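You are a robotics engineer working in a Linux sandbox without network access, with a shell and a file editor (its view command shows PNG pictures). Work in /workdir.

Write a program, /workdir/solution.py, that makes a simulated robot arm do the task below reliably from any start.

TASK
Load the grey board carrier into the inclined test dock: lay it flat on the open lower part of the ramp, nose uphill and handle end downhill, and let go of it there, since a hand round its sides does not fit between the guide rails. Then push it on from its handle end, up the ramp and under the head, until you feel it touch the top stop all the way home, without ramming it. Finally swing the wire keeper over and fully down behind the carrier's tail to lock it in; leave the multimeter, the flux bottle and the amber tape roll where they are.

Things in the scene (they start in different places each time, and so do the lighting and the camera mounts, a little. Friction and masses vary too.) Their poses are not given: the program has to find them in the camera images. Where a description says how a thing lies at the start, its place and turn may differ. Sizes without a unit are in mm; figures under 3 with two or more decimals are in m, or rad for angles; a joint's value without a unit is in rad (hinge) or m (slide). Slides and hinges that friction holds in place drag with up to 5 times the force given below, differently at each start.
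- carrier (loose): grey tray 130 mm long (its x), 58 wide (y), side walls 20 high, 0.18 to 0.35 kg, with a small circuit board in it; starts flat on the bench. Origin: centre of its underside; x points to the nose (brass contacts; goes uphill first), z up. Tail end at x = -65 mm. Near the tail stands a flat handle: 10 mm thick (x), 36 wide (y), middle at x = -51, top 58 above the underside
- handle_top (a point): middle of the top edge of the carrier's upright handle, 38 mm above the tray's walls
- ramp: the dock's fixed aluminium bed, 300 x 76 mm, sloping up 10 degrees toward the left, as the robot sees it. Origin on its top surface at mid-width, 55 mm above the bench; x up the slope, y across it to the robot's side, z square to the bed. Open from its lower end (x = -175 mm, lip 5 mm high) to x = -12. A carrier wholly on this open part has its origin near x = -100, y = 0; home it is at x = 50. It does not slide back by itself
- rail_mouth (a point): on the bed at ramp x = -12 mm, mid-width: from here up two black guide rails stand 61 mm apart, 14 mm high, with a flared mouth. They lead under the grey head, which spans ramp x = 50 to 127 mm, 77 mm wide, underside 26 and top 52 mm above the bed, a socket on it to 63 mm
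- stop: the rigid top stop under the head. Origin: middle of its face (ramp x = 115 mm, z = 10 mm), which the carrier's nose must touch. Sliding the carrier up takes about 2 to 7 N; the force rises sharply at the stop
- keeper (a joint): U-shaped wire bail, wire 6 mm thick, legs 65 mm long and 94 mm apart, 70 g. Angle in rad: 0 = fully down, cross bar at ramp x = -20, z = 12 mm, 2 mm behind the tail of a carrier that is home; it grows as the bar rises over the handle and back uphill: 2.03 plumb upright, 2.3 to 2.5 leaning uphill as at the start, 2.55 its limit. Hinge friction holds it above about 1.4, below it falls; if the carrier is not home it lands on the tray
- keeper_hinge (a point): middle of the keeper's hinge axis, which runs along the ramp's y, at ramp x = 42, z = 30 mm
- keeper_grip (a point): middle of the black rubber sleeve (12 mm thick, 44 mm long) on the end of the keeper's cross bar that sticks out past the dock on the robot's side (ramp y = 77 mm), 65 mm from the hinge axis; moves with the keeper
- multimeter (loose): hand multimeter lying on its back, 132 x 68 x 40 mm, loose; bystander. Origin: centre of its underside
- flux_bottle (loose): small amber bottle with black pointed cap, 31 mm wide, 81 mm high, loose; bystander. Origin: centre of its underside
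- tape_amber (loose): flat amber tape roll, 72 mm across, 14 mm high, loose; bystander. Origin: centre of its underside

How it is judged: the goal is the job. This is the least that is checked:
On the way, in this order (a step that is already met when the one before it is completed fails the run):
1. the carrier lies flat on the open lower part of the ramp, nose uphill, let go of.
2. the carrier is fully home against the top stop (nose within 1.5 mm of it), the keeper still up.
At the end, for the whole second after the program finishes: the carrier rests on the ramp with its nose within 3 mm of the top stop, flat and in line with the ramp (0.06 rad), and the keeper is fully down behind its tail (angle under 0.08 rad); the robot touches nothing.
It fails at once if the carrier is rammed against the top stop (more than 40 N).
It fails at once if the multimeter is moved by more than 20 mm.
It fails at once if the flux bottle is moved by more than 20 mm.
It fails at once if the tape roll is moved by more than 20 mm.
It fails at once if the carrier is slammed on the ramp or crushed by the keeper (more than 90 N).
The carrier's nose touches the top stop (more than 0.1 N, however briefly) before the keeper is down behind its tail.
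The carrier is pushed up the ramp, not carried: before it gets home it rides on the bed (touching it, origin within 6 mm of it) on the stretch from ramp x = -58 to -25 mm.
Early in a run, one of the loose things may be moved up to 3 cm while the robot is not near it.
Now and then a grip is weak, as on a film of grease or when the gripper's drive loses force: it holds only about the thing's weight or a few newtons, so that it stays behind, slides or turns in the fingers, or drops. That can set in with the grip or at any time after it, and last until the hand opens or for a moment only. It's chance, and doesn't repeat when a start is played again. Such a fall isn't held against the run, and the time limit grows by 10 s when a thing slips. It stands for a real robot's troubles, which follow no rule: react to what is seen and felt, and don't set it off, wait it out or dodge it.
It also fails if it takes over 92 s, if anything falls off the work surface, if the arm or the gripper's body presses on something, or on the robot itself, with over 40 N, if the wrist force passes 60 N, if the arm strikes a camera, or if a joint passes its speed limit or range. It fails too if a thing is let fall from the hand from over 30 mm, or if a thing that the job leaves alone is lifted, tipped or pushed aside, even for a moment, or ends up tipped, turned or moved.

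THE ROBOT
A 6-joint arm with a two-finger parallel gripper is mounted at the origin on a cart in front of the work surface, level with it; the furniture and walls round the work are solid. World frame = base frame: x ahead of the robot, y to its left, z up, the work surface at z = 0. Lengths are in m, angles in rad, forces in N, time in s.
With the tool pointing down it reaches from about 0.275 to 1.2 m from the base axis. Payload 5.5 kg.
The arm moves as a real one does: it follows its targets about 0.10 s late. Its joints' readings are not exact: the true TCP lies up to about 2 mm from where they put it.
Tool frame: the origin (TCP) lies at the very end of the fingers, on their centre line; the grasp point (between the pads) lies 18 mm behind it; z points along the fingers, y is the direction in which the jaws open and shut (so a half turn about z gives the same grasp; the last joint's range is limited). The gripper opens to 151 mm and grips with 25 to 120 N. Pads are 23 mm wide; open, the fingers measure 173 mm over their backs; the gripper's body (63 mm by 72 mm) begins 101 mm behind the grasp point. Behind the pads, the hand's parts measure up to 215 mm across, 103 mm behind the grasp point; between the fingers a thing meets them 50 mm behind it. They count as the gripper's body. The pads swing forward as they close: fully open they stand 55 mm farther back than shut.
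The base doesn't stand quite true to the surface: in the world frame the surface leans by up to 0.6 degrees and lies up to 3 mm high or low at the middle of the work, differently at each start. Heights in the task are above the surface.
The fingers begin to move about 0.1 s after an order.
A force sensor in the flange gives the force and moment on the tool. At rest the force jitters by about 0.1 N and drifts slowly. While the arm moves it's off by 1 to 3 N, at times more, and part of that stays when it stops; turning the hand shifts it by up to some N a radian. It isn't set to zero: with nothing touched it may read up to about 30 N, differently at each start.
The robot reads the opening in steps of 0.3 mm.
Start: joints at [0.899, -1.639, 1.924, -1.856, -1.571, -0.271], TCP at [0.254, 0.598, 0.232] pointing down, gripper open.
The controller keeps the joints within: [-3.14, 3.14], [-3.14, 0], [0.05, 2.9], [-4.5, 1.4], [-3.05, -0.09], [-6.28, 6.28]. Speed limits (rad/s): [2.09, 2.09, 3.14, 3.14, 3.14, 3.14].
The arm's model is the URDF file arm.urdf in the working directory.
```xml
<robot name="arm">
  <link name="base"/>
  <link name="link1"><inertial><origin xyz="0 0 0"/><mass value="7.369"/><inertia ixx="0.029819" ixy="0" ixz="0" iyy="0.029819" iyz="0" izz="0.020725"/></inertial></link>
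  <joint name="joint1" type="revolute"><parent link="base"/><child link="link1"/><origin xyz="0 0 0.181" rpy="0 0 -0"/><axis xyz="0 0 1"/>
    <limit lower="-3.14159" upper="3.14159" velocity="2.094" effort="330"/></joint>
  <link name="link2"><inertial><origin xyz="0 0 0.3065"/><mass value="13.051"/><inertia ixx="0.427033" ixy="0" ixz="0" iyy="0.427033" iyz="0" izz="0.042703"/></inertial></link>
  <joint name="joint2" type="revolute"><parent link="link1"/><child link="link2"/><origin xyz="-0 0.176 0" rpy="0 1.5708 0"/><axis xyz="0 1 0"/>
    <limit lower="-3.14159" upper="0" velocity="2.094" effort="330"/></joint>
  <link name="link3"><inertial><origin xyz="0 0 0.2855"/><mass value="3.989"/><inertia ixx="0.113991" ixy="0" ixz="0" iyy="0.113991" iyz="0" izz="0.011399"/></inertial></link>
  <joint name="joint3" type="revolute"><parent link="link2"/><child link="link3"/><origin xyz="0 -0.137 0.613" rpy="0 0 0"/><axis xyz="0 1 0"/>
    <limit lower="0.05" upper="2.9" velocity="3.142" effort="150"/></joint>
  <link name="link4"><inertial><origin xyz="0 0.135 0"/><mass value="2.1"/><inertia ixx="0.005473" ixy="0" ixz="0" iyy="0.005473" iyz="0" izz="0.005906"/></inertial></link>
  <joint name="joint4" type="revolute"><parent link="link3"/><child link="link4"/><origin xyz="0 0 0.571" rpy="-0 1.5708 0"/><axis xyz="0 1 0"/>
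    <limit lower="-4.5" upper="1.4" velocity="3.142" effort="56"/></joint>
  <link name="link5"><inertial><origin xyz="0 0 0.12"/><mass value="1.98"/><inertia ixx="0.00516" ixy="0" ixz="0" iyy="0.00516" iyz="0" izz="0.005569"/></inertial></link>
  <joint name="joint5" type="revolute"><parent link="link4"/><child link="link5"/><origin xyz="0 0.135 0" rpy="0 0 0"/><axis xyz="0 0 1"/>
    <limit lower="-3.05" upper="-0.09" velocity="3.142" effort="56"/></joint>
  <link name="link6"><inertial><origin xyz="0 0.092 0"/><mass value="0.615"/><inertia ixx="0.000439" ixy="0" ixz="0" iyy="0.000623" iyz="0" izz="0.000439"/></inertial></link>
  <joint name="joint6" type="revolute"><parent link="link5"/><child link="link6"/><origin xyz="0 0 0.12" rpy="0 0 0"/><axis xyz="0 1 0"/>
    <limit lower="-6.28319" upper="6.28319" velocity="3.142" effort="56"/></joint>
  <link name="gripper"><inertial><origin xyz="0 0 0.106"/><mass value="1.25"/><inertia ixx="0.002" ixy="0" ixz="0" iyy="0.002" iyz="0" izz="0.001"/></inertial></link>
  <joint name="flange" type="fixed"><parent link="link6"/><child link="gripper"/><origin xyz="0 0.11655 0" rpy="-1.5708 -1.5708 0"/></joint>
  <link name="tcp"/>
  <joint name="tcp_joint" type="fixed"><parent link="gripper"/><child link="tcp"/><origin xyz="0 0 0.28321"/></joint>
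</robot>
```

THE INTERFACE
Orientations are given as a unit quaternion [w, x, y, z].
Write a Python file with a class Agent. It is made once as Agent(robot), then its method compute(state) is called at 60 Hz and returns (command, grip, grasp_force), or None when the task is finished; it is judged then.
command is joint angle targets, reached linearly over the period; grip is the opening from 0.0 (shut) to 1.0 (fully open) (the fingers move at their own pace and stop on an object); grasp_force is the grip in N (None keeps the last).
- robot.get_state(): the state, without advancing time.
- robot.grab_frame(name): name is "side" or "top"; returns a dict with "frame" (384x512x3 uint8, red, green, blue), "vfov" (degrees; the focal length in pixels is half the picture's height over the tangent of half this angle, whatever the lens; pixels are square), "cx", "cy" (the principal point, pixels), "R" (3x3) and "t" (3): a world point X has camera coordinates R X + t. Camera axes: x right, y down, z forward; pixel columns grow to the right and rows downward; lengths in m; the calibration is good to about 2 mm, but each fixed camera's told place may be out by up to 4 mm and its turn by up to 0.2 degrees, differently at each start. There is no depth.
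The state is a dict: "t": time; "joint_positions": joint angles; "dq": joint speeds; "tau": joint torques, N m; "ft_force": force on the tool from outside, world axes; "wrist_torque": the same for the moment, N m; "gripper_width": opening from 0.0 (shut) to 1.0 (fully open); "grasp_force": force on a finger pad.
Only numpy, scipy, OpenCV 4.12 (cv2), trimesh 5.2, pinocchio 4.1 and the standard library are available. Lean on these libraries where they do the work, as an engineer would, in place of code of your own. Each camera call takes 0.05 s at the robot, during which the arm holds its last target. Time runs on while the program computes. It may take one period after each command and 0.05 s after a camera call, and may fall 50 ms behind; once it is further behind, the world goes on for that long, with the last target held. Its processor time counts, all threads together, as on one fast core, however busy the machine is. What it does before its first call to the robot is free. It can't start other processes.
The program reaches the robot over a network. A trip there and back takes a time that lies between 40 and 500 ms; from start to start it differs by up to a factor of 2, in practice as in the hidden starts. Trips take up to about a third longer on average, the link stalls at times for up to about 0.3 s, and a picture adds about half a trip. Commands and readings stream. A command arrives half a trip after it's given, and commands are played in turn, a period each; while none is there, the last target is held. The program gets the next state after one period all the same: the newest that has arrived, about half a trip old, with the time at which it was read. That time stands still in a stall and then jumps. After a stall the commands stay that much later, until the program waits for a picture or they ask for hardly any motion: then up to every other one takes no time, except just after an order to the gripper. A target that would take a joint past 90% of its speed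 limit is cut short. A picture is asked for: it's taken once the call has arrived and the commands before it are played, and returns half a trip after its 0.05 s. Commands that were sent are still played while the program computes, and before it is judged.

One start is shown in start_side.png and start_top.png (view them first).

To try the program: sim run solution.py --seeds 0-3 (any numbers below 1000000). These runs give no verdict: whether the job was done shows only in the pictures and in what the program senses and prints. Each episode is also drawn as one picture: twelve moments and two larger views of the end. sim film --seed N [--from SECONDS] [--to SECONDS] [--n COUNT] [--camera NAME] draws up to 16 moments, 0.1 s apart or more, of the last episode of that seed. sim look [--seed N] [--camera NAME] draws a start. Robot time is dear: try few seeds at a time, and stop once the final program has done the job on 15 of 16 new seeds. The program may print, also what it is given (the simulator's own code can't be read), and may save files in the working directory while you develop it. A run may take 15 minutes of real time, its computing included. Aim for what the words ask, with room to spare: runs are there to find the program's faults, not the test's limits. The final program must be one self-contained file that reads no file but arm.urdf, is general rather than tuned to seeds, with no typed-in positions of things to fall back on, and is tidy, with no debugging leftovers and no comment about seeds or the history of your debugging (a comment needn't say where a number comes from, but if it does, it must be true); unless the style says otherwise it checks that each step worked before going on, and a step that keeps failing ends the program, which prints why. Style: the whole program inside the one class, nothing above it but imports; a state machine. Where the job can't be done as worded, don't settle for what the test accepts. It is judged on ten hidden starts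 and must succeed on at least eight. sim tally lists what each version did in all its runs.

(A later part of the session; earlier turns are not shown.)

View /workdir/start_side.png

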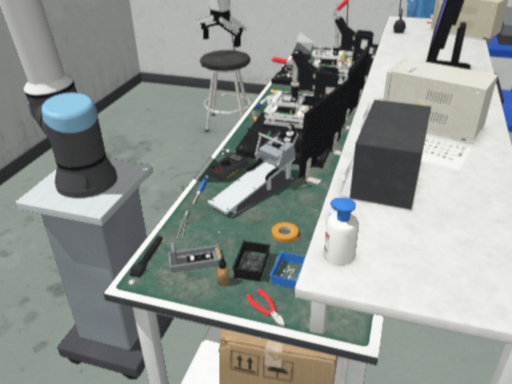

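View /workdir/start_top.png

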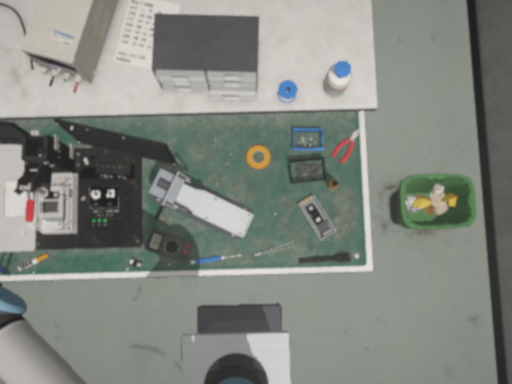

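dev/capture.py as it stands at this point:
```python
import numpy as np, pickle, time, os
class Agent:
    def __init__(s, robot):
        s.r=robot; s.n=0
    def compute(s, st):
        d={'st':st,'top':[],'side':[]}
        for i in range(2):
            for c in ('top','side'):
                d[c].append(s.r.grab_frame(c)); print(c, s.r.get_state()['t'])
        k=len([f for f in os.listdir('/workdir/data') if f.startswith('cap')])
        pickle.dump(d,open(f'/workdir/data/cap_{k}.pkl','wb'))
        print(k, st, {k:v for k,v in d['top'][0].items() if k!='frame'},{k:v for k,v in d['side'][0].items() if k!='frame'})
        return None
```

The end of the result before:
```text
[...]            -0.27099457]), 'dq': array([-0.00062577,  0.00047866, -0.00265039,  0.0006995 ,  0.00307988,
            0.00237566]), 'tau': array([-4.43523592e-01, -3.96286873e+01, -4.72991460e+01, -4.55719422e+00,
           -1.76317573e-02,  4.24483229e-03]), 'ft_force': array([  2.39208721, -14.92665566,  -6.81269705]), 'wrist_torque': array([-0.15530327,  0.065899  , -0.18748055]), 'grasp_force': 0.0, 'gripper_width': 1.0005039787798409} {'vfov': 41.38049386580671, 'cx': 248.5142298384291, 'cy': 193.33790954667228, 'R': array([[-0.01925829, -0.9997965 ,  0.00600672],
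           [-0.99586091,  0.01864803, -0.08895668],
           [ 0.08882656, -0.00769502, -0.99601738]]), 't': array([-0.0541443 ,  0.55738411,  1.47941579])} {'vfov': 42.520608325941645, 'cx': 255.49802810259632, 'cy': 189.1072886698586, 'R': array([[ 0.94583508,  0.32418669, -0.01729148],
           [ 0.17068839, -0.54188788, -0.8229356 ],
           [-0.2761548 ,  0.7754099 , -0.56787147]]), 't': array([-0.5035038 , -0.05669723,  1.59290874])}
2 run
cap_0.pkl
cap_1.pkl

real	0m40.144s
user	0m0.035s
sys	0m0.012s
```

```bash
cd /workdir; time sim run dev/capture.py --seeds 2-13 | grep -E "^seed|top 0"; ls data pics
```

```text
seed 2: ran (2.58 s, 0.06 s of it while the program computed)
    top 0.3167
    top 0.8917
seed 3: ran (2.23 s)
    top 0.1667
    top 0.6417
seed 4: ran (2.24 s)
    top 0.1833
    top 0.6417
seed 5: ran (2.36 s)
    top 0.1167
    top 0.7667
seed 6: ran (2.18 s)
    top 0.1667
    top 0.6083
seed 7: ran (2.12 s)
    top 0.1417
    top 0.575
seed 8: ran (2.51 s)
    top 0.2417
    top 0.825
seed 9: ran (2.07 s, 0.05 s of it while the program computed)
    top 0.1333
    top 0.4917
seed 10: ran (2.07 s)
    top 0.1583
    top 0.5333
seed 11: ran (2.18 s)
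    top 0.175
    top 0.5917
seed 12: ran (2.12 s)
    top 0.1417
    top 0.55
seed 13: ran (2.45 s)
    top 0.1917
    top 0.7833
data:
cap_0.pkl
cap_1.pkl
cap_10.pkl
cap_11.pkl
cap_12.pkl
cap_13.pkl
cap_2.pkl
cap_3.pkl
cap_4.pkl
cap_5.pkl
cap_6.pkl
cap_7.pkl
cap_8.pkl
cap_9.pkl

pics:
look_1.png
look_10.png
look_11.png
look_12.png
look_13.png
look_14.png
look_15.png
look_16.png
look_17.png
look_18.png
look_19.png
look_2.png
look_20.png
look_21.png
look_22.png
look_23.png
look_24.png
look_25.png
look_26.png
look_27.png
look_28.png
look_29.png
look_3.png
look_4.png
look_5.png
look_6.png
look_7.png
look_8.png
look_9.png

real	1m9.305s
user	0m0.040s
sys	0m0.016s
```

```bash
cd /workdir; cat > dev/lib.py <<'E'
import numpy as np, cv2, pickle
from scipy.spatial.transform import Rotation as Ro
def load(k): return pickle.load(open(f'/workdir/data/cap_{k}.pkl','rb'))
def proj(c,P):
    f=192/np.tan(np.radians(c['vfov'])/2); X=P@c['R'].T+c['t']
    return X[...,:2]/X[...,2:]*f+[c['cx'],c['cy']]
def rect(c,T,xs,ys,z=0,interp=cv2.INTER_CUBIC):
    X,Y=np.meshgrid(xs,ys); P=np.stack([X,Y,0*X+z],-1)@T[:3,:3].T+T[:3,3]
    u=proj(c,P).astype(np.float32); return cv2.remap(c['frame'],u[...,0],u[...,1],interp)
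E
cat > dev/v1.py <<'E'
from lib import *
ims=[]
for k in range(14):
    d=load(k); c=d['top'][0]
    if k<2: print(-c['R'].T@c['t'], -d['side'][0]['R'].T@d['side'][0]['t'], np.std(c['frame'].astype(float)-d['top'][1]['frame']))
    im=rect(c,np.eye(4),np.arange(.2,.8,.002),np.arange(.4,-.55,-.002),.02)
    ims.append(im)
cv2.imwrite('/tmp/a.png',np.vstack([np.hstack(ims[:7]),np.hstack(ims[7:])])[...,::-1])
E
cd dev; python v1.py
```

View /tmp/a.png

```text
[ 0.40802768 -0.0510362   1.52797914] [ 0.90136828 -1.11292889  0.82550413] 0.6884835712378224
[ 0.4226229  -0.05314327  1.52343211] [ 0.92579852 -1.10265152  0.84920294] 0.68795939039861
```

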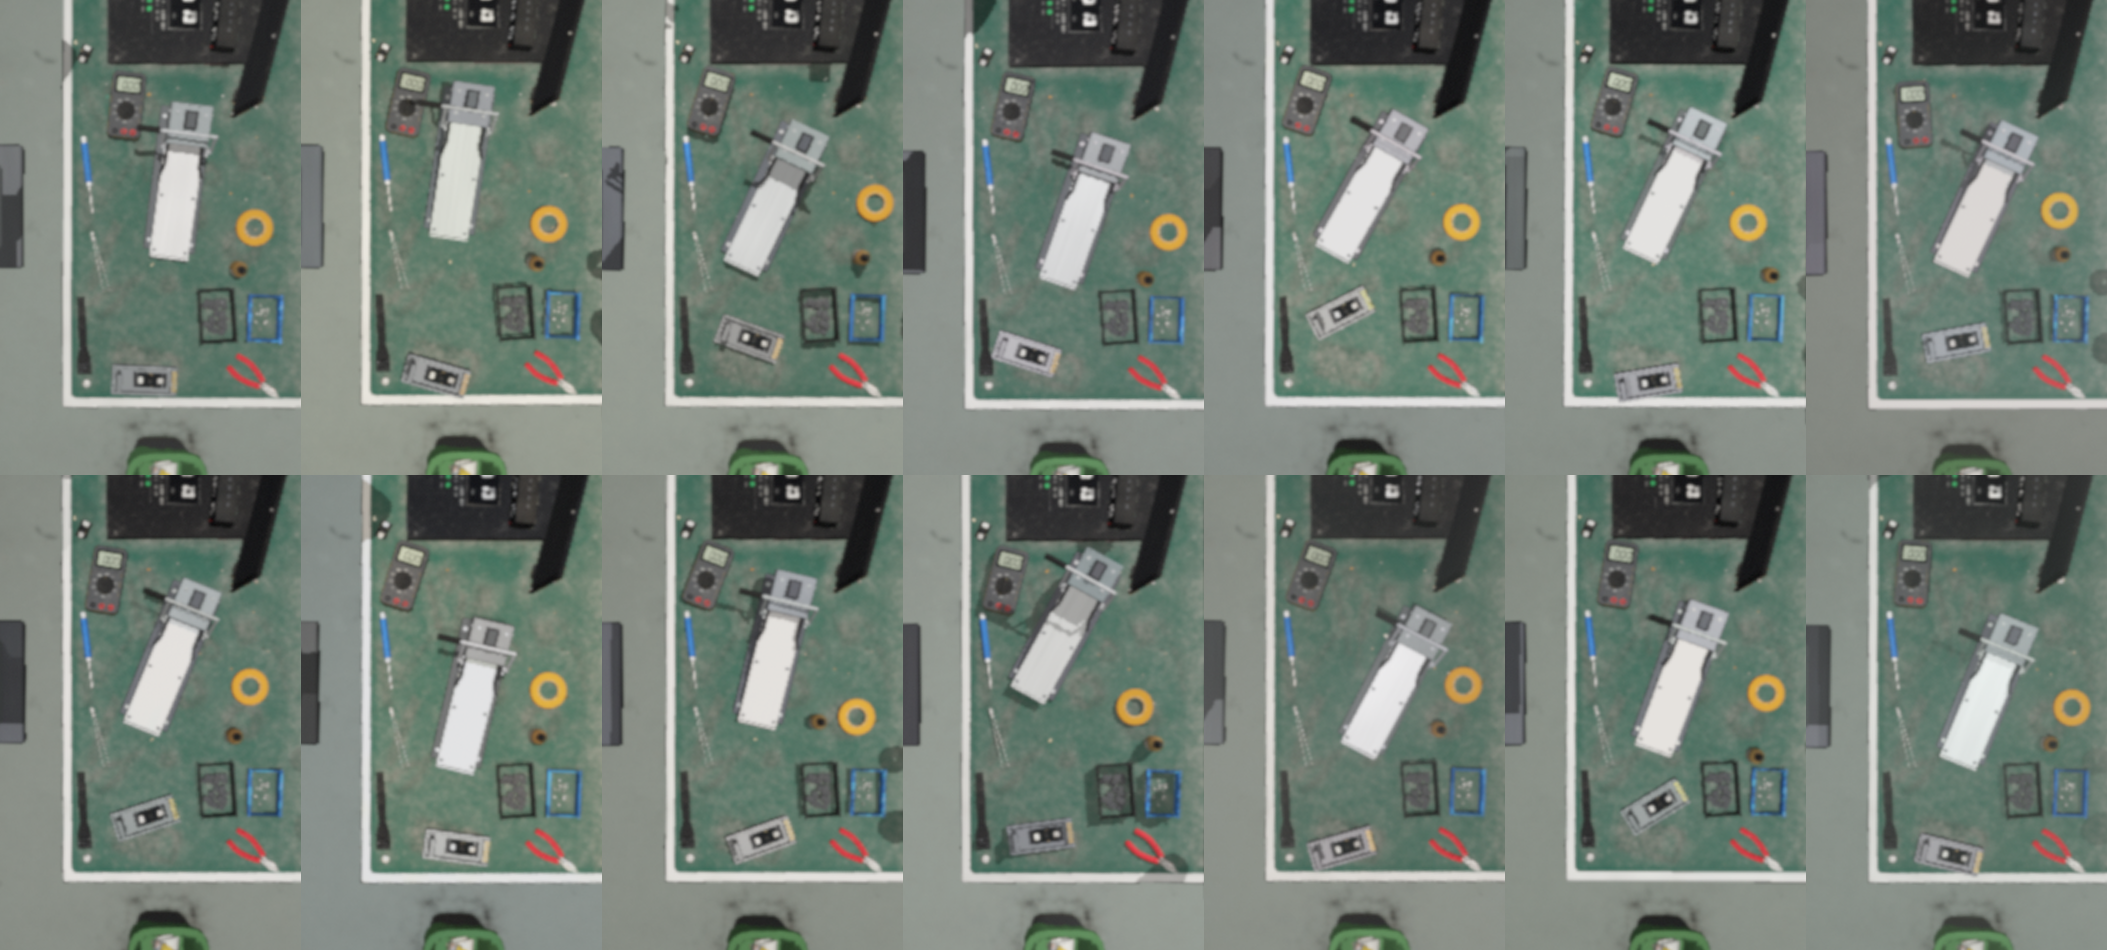

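```bash
cd /workdir/dev; cat > vis.py <<'E'
from lib import *
from scipy import ndimage, optimize
import time
SL=np.radians(10)
def pose(xyz=(0,0,0),yaw=0,pitch=0,roll=0):
    T=np.eye(4); T[:3,:3]=Ro.from_euler('ZYX',[yaw,pitch,roll]).as_matrix(); T[:3,3]=xyz; return T
def box(x,y,z,col,T=np.eye(4)):
    lo,hi=np.array([x,y,z]).T/1000
    return (T@pose((lo+hi)/2),np.abs(hi-lo)/2,col)
G=(140,140,145);K=(35,35,35);W=(220,220,215)
def carrier():
    return [box((-65,65),(-29,29),(0,4),G),box((-65,65),(-29,-26),(4,20),G),box((-65,65),(26,29),(4,20),G),
      box((-65,-62),(-26,26),(4,20),G),box((62,65),(-26,26),(4,20),G),box((-56,-46),(-18,18),(4,58),G),
      box((-20,46),(-15,15),(4,10),K),box((-8,6),(-7,7),(10,14),W),box((26,38),(-6,6),(10,14),W),box((57,65),(-22,22),(18,21),(200,165,100))]
def dock():
    H=(150,155,165)
    b=[box((-175,125),(-38,38),(-8,0),W),box((-175,-171),(-38,38),(0,5),W),box((50,127),(-38.5,38.5),(26,52),H),box((80,115),(-12,12),(52,63),(80,80,85))]
    for s in (1,-1): b.append(box((0,115),(s*30.5,s*38),(0,14),K))
    return b
def keeper(a):
    T=pose((.042,0,.030),pitch=a-.281)
    return [box((-68,-62),(-50,55),(-3,3),(190,190,190),T),box((-71,-59),(55,99),(-6,6),K,T)]+[box((-62,0),(s*44,s*50),(-3,3),(190,190,190),T) for s in (1,-1)]
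def place(bs,T): return [(T@b[0],b[1],b[2]) for b in bs]
CORN=np.array(np.meshgrid(*[[-1,1]]*3)).reshape(3,-1).T
S=3
def render(c,bs,margin=5):
    f=192/np.tan(np.radians(c['vfov'])/2)
    uv=[proj(c,(CORN*h)@T[:3,:3].T+T[:3,3]) for T,h,_ in bs]
    lo=np.floor(np.min(uv,(0,1))).astype(int)-margin; hi=np.ceil(np.max(uv,(0,1))).astype(int)+margin
    u,v=np.meshgrid(*[lo[i]+(np.arange((hi[i]-lo[i])*S)+.5)/S-.5 for i in (0,1)])
    rays=np.stack([(u-c['cx'])/f,(v-c['cy'])/f,np.ones_like(u)],-1)@c['R']; eye=-c['R'].T@c['t']
    dep=np.full(u.shape,np.inf); lab=np.full(u.shape,-1)
    for i,((T,h,_),p) in enumerate(zip(bs,uv)):
        a=((p.min(0)-lo)*S).astype(int); b=((p.max(0)-lo+1)*S).astype(int)+1
        w=np.s_[a[1]:b[1],a[0]:b[0]]
        d=rays[w]@T[:3,:3]; o=(eye-T[:3,3])@T[:3,:3]
        near=(-np.sign(d)*h-o)/d; far=((np.sign(d)*h-o)/d).min(-1); t=near.max(-1)
        hit=(t<far)&(t<dep[w]); dep[w][hit]=t[hit]; lab[w][hit]=3*i+near.argmax(-1)[hit]
    dist,idx=ndimage.distance_transform_edt(lab<0,return_indices=True)
    m=np.s_[S//2::S,S//2::S]
    P=eye+rays[m]*dep[idx[0][m],idx[1][m]][...,None]
    return lab,P,dist[m]/S,lo
def soft(im,sig):
    im=cv2.GaussianBlur(im.astype(np.float32),(0,0),sig*S); return im[S//2::S,S//2::S]
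def paint(bs,lab,sig=.8,bg=(85,120,100)):
    cols=np.vstack([np.repeat([b[2] for b in bs],3,0)*np.tile([.7,.7,1],len(bs))[:,None],bg])
    return soft(cols[lab],sig)
def sample(im,uv):
    return np.stack([ndimage.map_coordinates(im[...,i],uv.T[::-1],order=1,mode='nearest',output=float) for i in range(3)],-1)
def search(c,bs,mk,z,yaws):
    res=.003; xs=np.arange(.15,.8,res); ys=np.arange(-.6,.45,res)
    im=rect(c,np.eye(4),xs,ys,z,cv2.INTER_LINEAR); best=(-9,)
    eye=-c['R'].T@c['t']
    T0=mk([eye[0],eye[1],0]); b=place(bs,T0); lab,P,dist,lo=render(c,b)
    cc=dict(c,cx=c['cx']-lo[0],cy=c['cy']-lo[1],frame=np.dstack([paint(b,lab),dist<2.5]).astype(np.float32))
    r=int(np.linalg.norm(P[dist<1][:,:2]-eye[:2],axis=1).max()/res)+3; g=np.arange(-r,r+1)*res
    for y in yaws:
        t=rect(cc,pose((eye[0],eye[1],0),-y),g,g,z,cv2.INTER_LINEAR)
        x0,y0,w,h=cv2.boundingRect((t[...,3]>.5).astype(np.uint8)); t=t[y0:y0+h,x0:x0+w]
        s=cv2.matchTemplate(im.astype(np.float32),np.ascontiguousarray(t[...,:3]),cv2.TM_CCOEFF_NORMED,mask=(t[...,3]>.5).astype(np.uint8))
        _,v,_,l=cv2.minMaxLoc(np.nan_to_num(s,nan=-1,posinf=-1,neginf=-1))
        if v>best[0]: best=(v,xs[l[0]]+(r-x0)*res,ys[l[1]]+(r-y0)*res,y)
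    return best
def fit(cams,bs,mk,p,rounds=3,sig=.8,dbg=None):
    p=np.array(p,float)
    for it in range(rounds):
        T=mk(p); views=[]
        for c in cams:
            b=place(bs,T); lab,P,dist,lo=render(c,b); use=dist<2.5
            yy,xx=np.indices(lab.shape)//(12*S)
            lab2=np.where(lab<0,-1-yy*100-xx,lab)
            B=np.stack([soft(lab2==l,sig)[use] for l in np.unique(lab2)],-1); B=B[:,B.sum(0)>.5]
            Pl=(P[use]-T[:3,3])@T[:3,:3]
            nom=paint(b,lab,sig)[use]
            inv=np.linalg.solve(B.T@B+.02*np.eye(B.shape[1]),B.T)
            views.append((c,Pl,B,inv,nom,use,lo))
        def res(q):
            T=mk(q); out=[]
            for c,Pl,B,inv,nom,_,_ in views:
                s=sample(c['frame'],proj(c,Pl@T[:3,:3].T+T[:3,3]))-nom
                out.append((s-B@(inv@s)).ravel())
            return np.concatenate(out)
        r=optimize.least_squares(res,p,jac=lambda q:np.stack([(res(q+d)-res(q-d))/1e-3 for d in np.eye(len(p))*5e-4],-1),loss='soft_l1',f_scale=8,x_scale=.01,max_nfev=8,xtol=1e-4)
        p=r.x
    if dbg is not None:
        T=mk(p)
        for c,Pl,B,inv,nom,use,lo in views:
            s=sample(c['frame'],proj(c,Pl@T[:3,:3].T+T[:3,3])); m=nom+B@(inv@(s-nom))
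            a=np.zeros(use.shape+(3,));b=a.copy();a[use]=s;b[use]=m
            dbg.append(np.hstack([a,b,128+2*(a-b)]).clip(0,255).astype(np.uint8))
    return p,np.sqrt(np.mean(r.fun**2))
mkD=lambda p:pose((p[0],p[1],.055),p[2],-SL)
mkC=lambda p:pose((p[0],p[1],0),p[2])
def mosaic(ims,n,sc,path='/tmp/a.png'):
    h=max(i.shape[0] for i in ims);w=max(i.shape[1] for i in ims)
    ims=[np.pad(i,((0,h-i.shape[0]),(0,w-i.shape[1]),(0,0))) for i in ims]
    while len(ims)%n: ims.append(ims[0]*0)
    cv2.imwrite(path,cv2.resize(np.vstack([np.hstack(ims[i:i+n]) for i in range(0,len(ims),n)]).astype(np.uint8),None,fx=sc,fy=sc,interpolation=cv2.INTER_CUBIC)[...,::-1])
if __name__=='__main__':
    out=[];dc=[];dd=[]
    for k in range(14):
        d=load(k); t,s=d['top'][0],d['side'][0]; t0=time.time()
        bd=search(t,dock(),mkD,.05,np.radians(np.arange(40,130,6))); bc=search(t,carrier(),mkC,.012,np.radians(np.arange(0,360,12))); t1=time.time()
        pd,e1=fit([t],dock()+keeper(2.4),mkD,bd[1:],dbg=dd); pc,e2=fit([t],carrier(),mkC,bc[1:],dbg=dc)
        qd,e3=fit([s],dock()+keeper(2.4),mkD,pd,dbg=dd); qc,e4=fit([s],carrier(),mkC,pc,dbg=dc)
        np.set_printoptions(precision=1,suppress=True)
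        u=np.array([1e3,1e3,57.3])
        print(k,'%.2f %.2f'%(bd[0],bc[0]),pd*u,pc*u,(qd-pd)*u,(qc-pc)*u,np.array([e1,e2,e3,e4]),'%.2f %.2f'%(t1-t0,time.time()-t1))
        out.append((pd,pc,qd,qc))
    pickle.dump(out,open('poses.pkl','wb'))
    mosaic(dc[:12],2,5,'/tmp/a.png'); mosaic(dd[:8],2,2.5,'/tmp/b.png')
E
export OMP_NUM_THREADS=1 OPENBLAS_NUM_THREADS=1; python vis.py
```

View /tmp/a.png

View /tmp/b.png

```text
0 0.89 0.76 [558.   55.6  82.9] [ 487.8 -360.7   -2.5] [-6.5  7.   0.2] [-4.3  1.4  0. ] [13.8 13.8 22.9 14.3] 8.05 1.45
1 0.90 0.61 [519.9  98.1  81.3] [ 467.2 -350.7  344. ] [  6.5 -12.9  -0.2] [ 5.1 -8.3 -0.1] [ 7.6 11.9 19.1 15.9] 8.11 1.11
2 0.83 0.75 [551.7  22.7  64.9] [ 492.4 -275.9  340.2] [-2.1  1.8  0.6] [ 2.4 -5.6  0.9] [18.1 11.6 25.2 18.2] 7.99 1.29
3 0.92 0.68 [562.3  -2.2  71.5] [ 445.2 -306.2  342.3] [ 6.2 -6.5 -0. ] [ 8.  -5.9  0.3] [ 9.2 13.3 20.8 14.9] 8.03 1.22
4 0.90 0.71 [539.8  44.9  60.8] [ 473.  -224.5   26.8] [-1.7  0.7  0.4] [-0.2 -4.   1. ] [ 7.2 14.9 19.6 15.4] 7.85 1.20
5 0.92 0.57 [542.5  44.5  65. ] [ 485.6 -364.5    8.9] [1.9 3.7 0.6] [ 2.  -1.9 -0.1] [10.5 15.  19.2 14.1] 8.45 1.68
6 0.91 0.76 [562.8  23.1  65.2] [ 499.8 -284.2   10.6] [ 2.5  6.6 -0.4] [ 0.   5.7 -0.3] [ 8.2 11.7 17.6 12.9] 8.87 2.73
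7 0.87 0.71 [546.8  55.5  68.1] [ 489.6 -285.1   18.1] [-4.7  0.4  0.1] [-3.4 -3.2  0.2] [ 8.8 14.1 22.7 14.4] 9.16 1.20
8 0.92 0.72 [546.3 -15.5  77. ] [ 509.5 -344.2  352.6] [ 3.4 -8.7 -0.5] [ 3.5 -5.7 -0.6] [ 9.8 10.9 19.6 13.5] 8.18 1.18
9 0.91 0.68 [547.9  67.7  76.6] [ 517.  -328.7   19.6] [-9.1  1.1  0.1] [-8.7 -1.6 -0.2] [10.5 14.  19.1 12.8] 7.84 1.02
10 0.81 0.71 [531.3 113.3  61.2] [ 473.8 -322.6    7.7] [ 5.8 -2.2  0.2] [ 5.3 -0.9  0.1] [14.8 13.8 20.9 11.1] 7.77 1.23
11 0.87 0.67 [588.7   6.4  62.2] [ 474.3 -346.5   15.7] [-3.9  7.2  0. ] [-2.6  2.3  0. ] [ 7.8 14.3 14.2 12.4] 7.86 1.23
12 0.91 0.69 [553.9  15.2  70.5] [ 499.6 -262.6   31.1] [-5.4 -4.6 -0. ] [-3.2 -2.9  0.4] [ 8.1 14.3 16.1 14. ] 7.77 1.38
13 0.89 0.64 [567.3 -13.3  68.1] [ 483.5 -358.6  346.3] [-5.9  2.2 -0.2] [-4.3  0.3 -0.1] [ 7.4 12.5 19.6 17.3] 8.22 1.20
```

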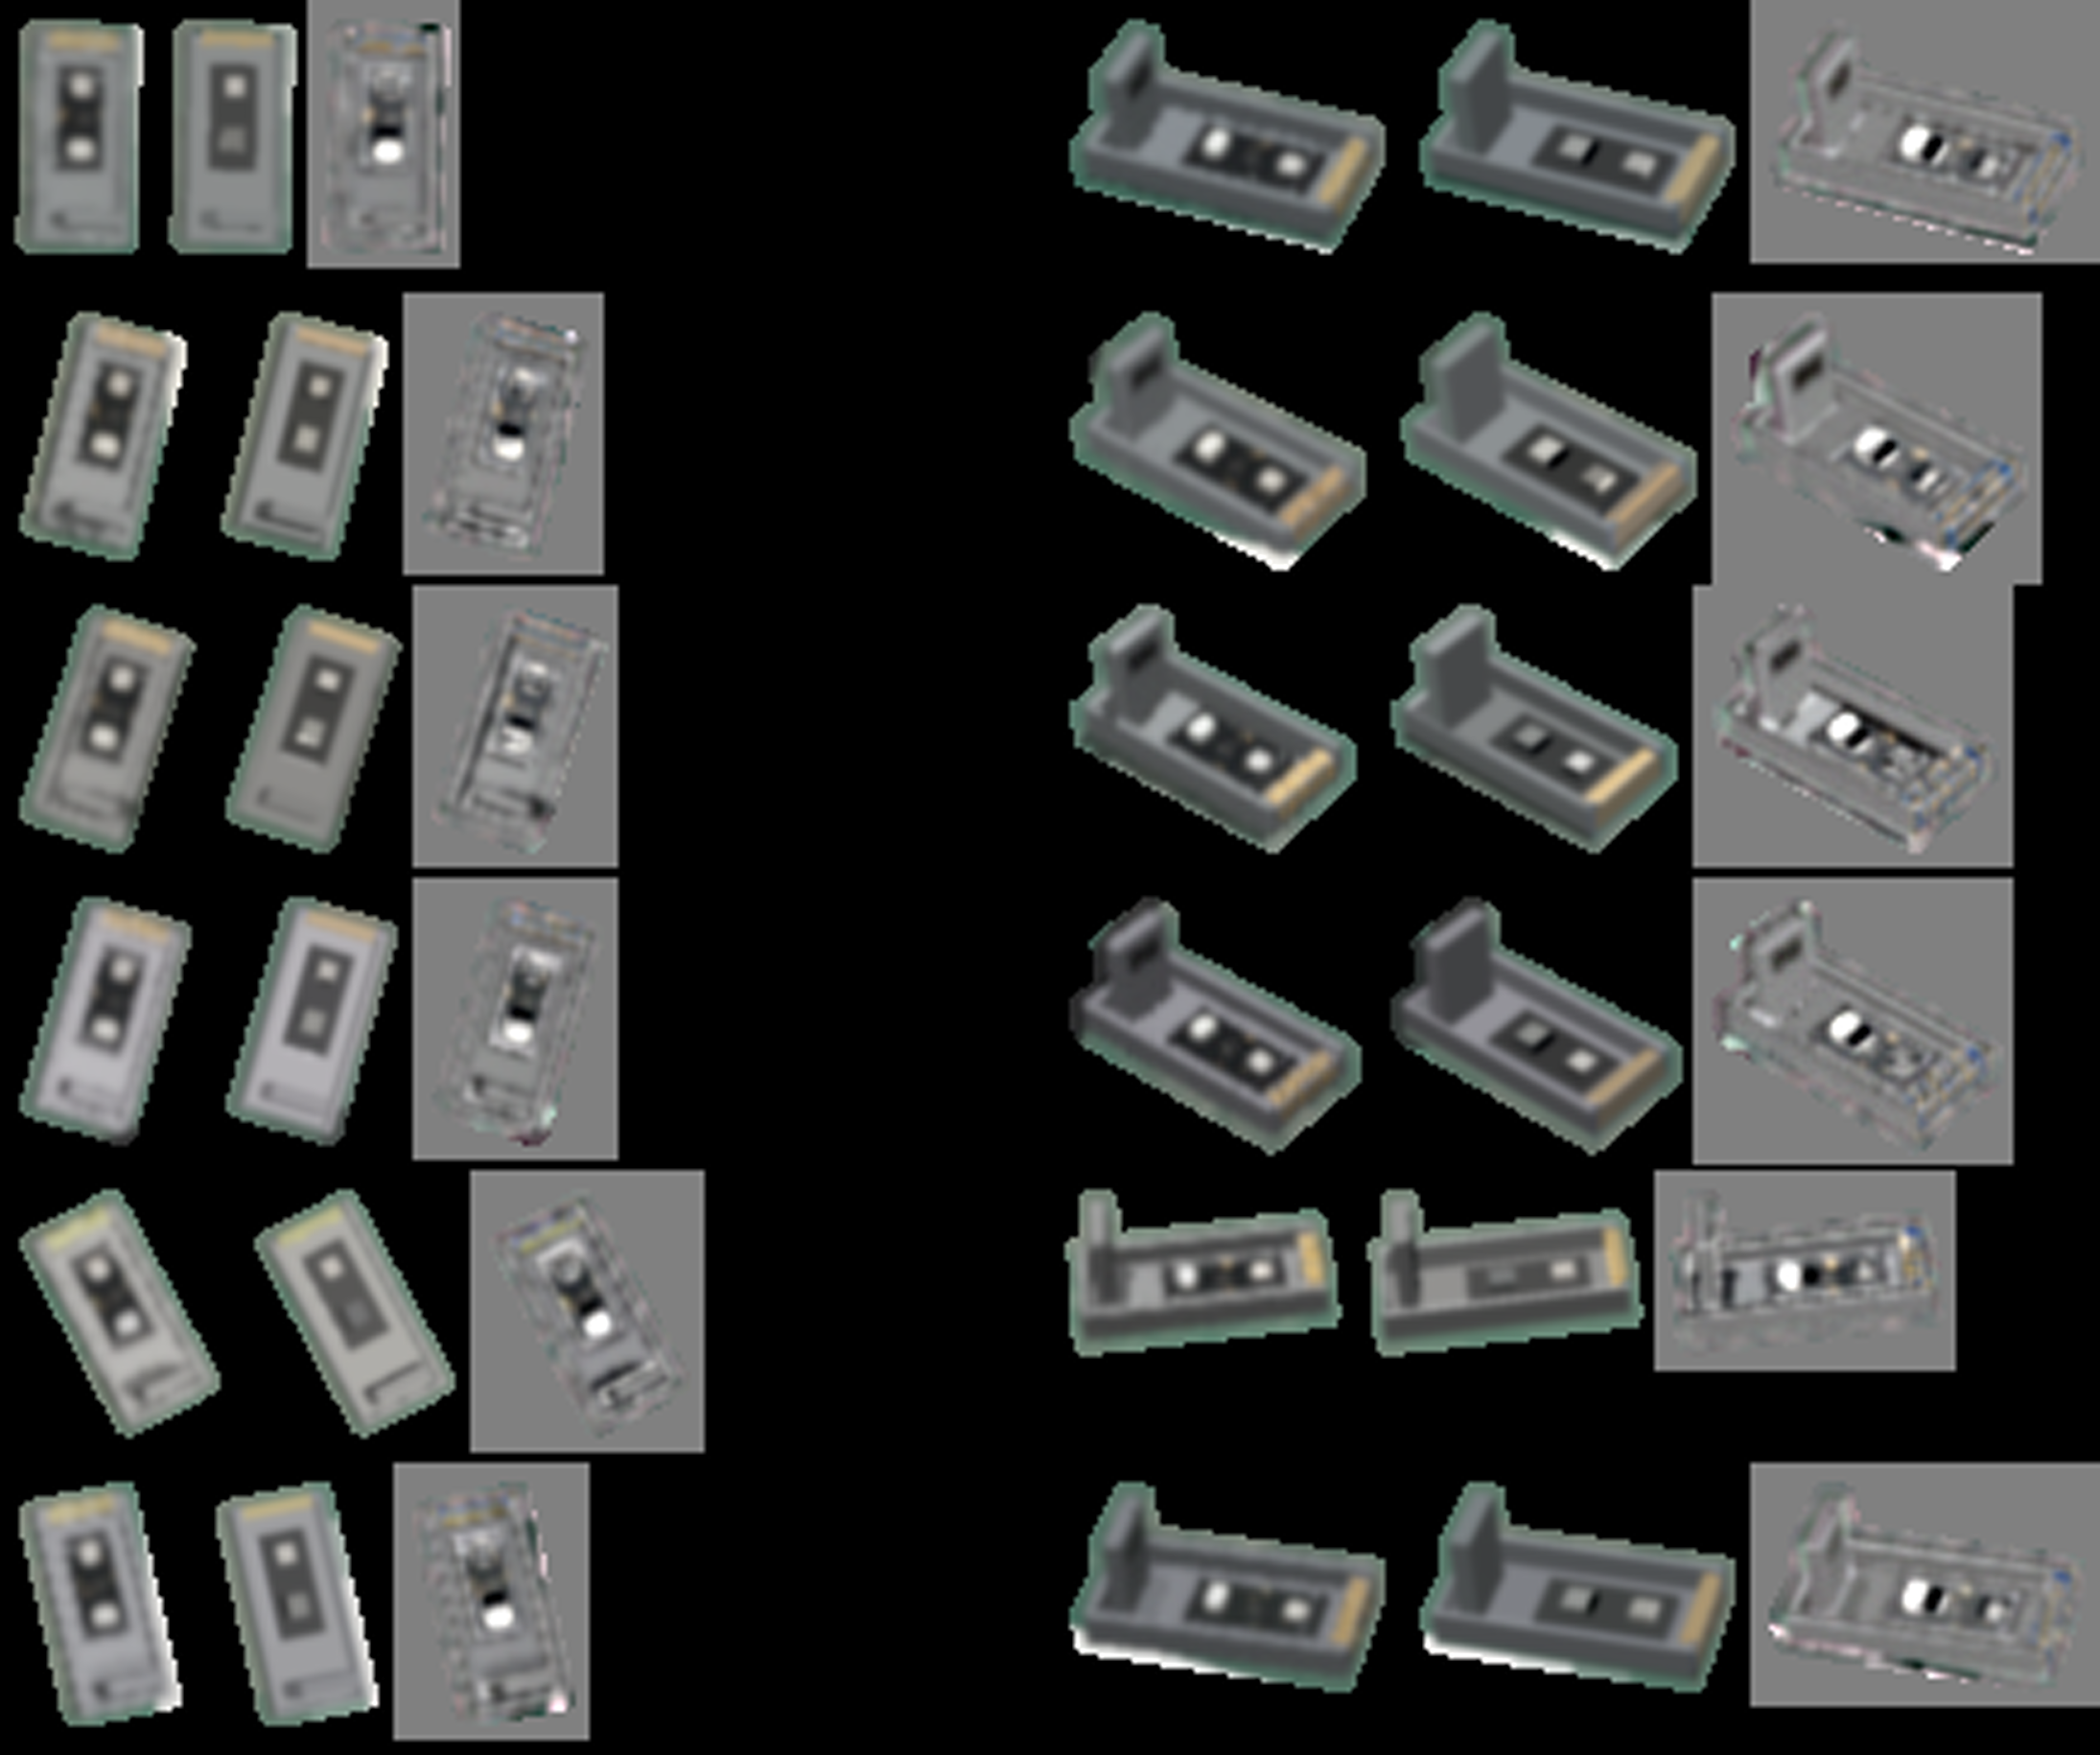

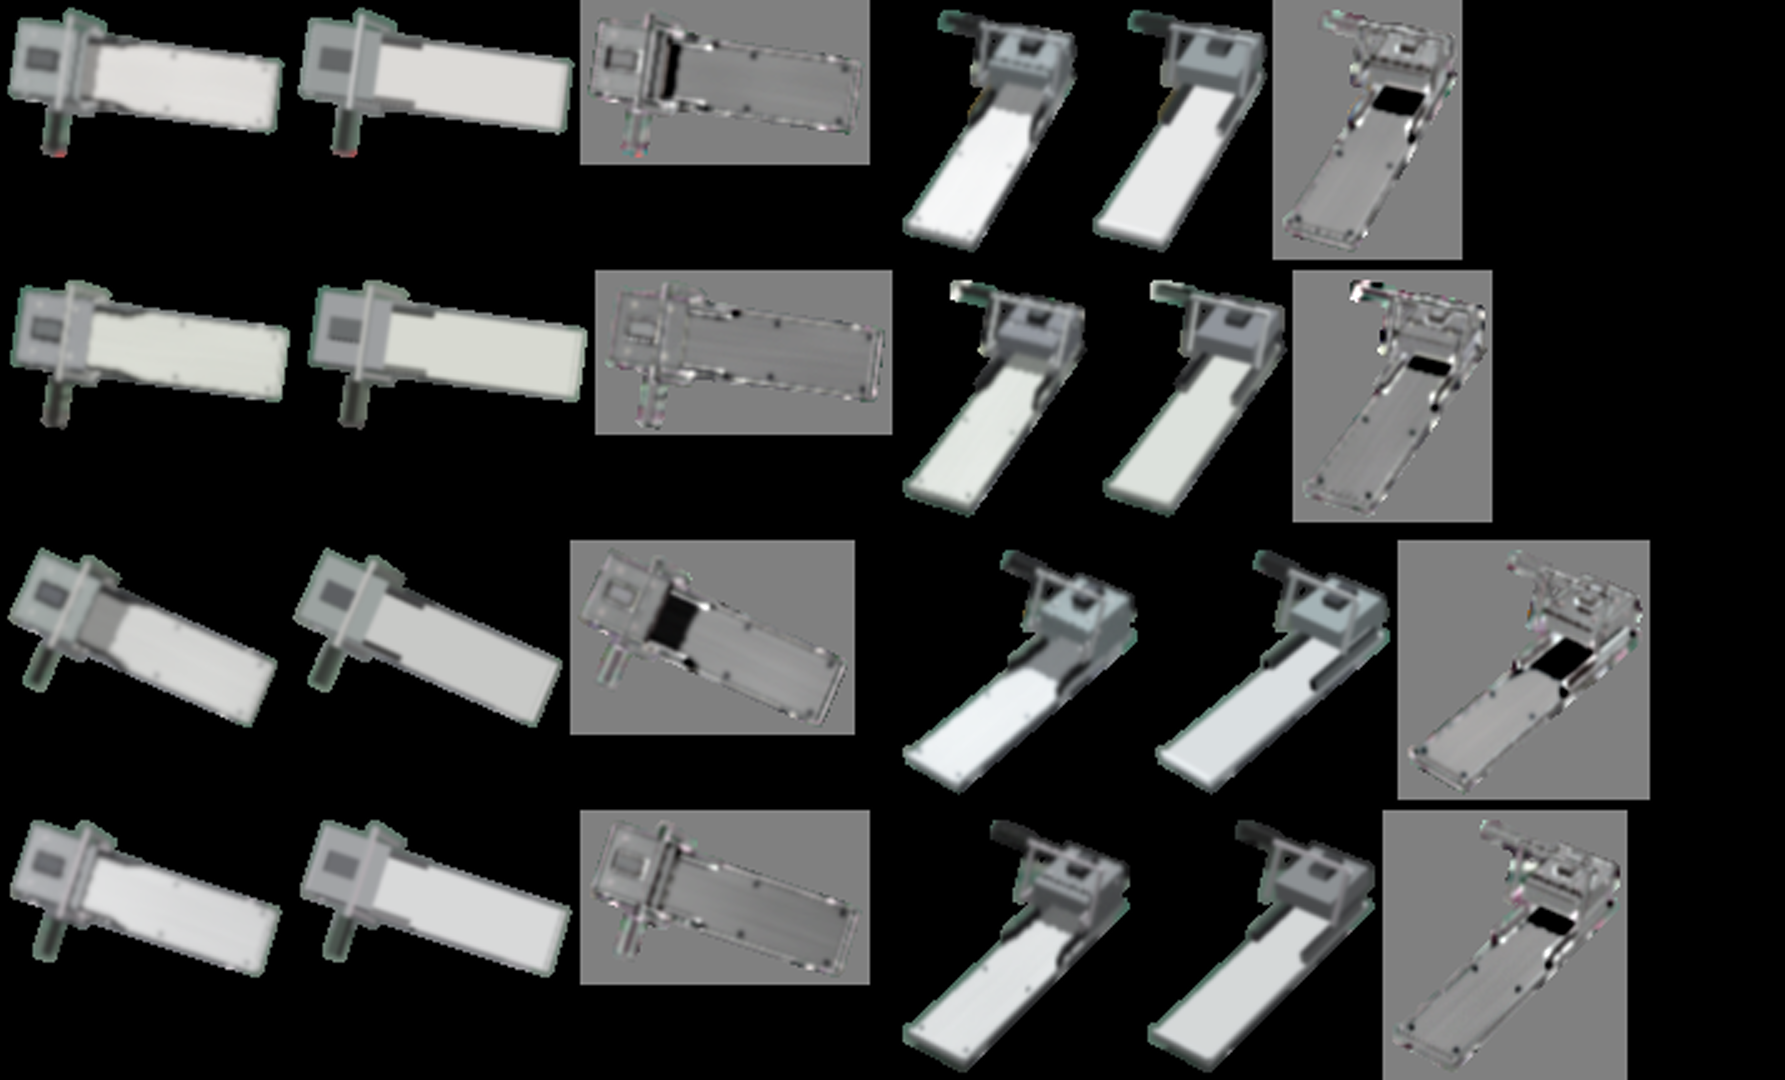

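```bash
cd /workdir/dev; cat > v2.py <<'E'
from vis import *
ps=pickle.load(open('poses.pkl','rb')); D=[load(k) for k in range(14)]
def stack(cam,i,mk,xs,ys,z,pre=np.eye(4)):
    a=np.median([rect(D[k][cam][0],mk(ps[k][i])@pre,xs/1e3,ys/1e3,z/1e3) for k in range(14)],0).astype(np.float32)
    a=(a+1.0*(a-cv2.GaussianBlur(a,(0,0),10))).clip(0,255).astype(np.uint8).copy()
    for x in range(-200,200,20):
        j=np.argmin(abs(xs-x))
        if abs(xs[j]-x)<.2: cv2.line(a,(j,0),(j,12),(255,0,0)); cv2.putText(a,str(x),(j,24),0,.4,(255,255,0))
        j=np.argmin(abs(ys-x))
        if abs(ys[j]-x)<.2: cv2.line(a,(0,j),(12,j),(255,0,0)); cv2.putText(a,str(x),(14,j),0,.4,(255,255,0))
    return a
xs=np.arange(-200,150,.25); ys=np.arange(70,-70,-.25)
a=stack('top',0,mkD,xs,ys,0); b=stack('side',2,mkD,xs,np.arange(100,-70,-.25),-40*-1,pose(roll=np.pi/2))
xs=np.arange(-85,85,.25); ys=np.arange(50,-50,-.25)
c=np.hstack([stack('top',1,mkC,xs,ys,10),stack('side',3,mkC,xs,ys,10)])
cv2.imwrite('/tmp/a.png',np.vstack([a,b,np.pad(c,((0,0),(0,40),(0,0)))])[...,::-1])
E
python v2.py
```

View /tmp/a.png

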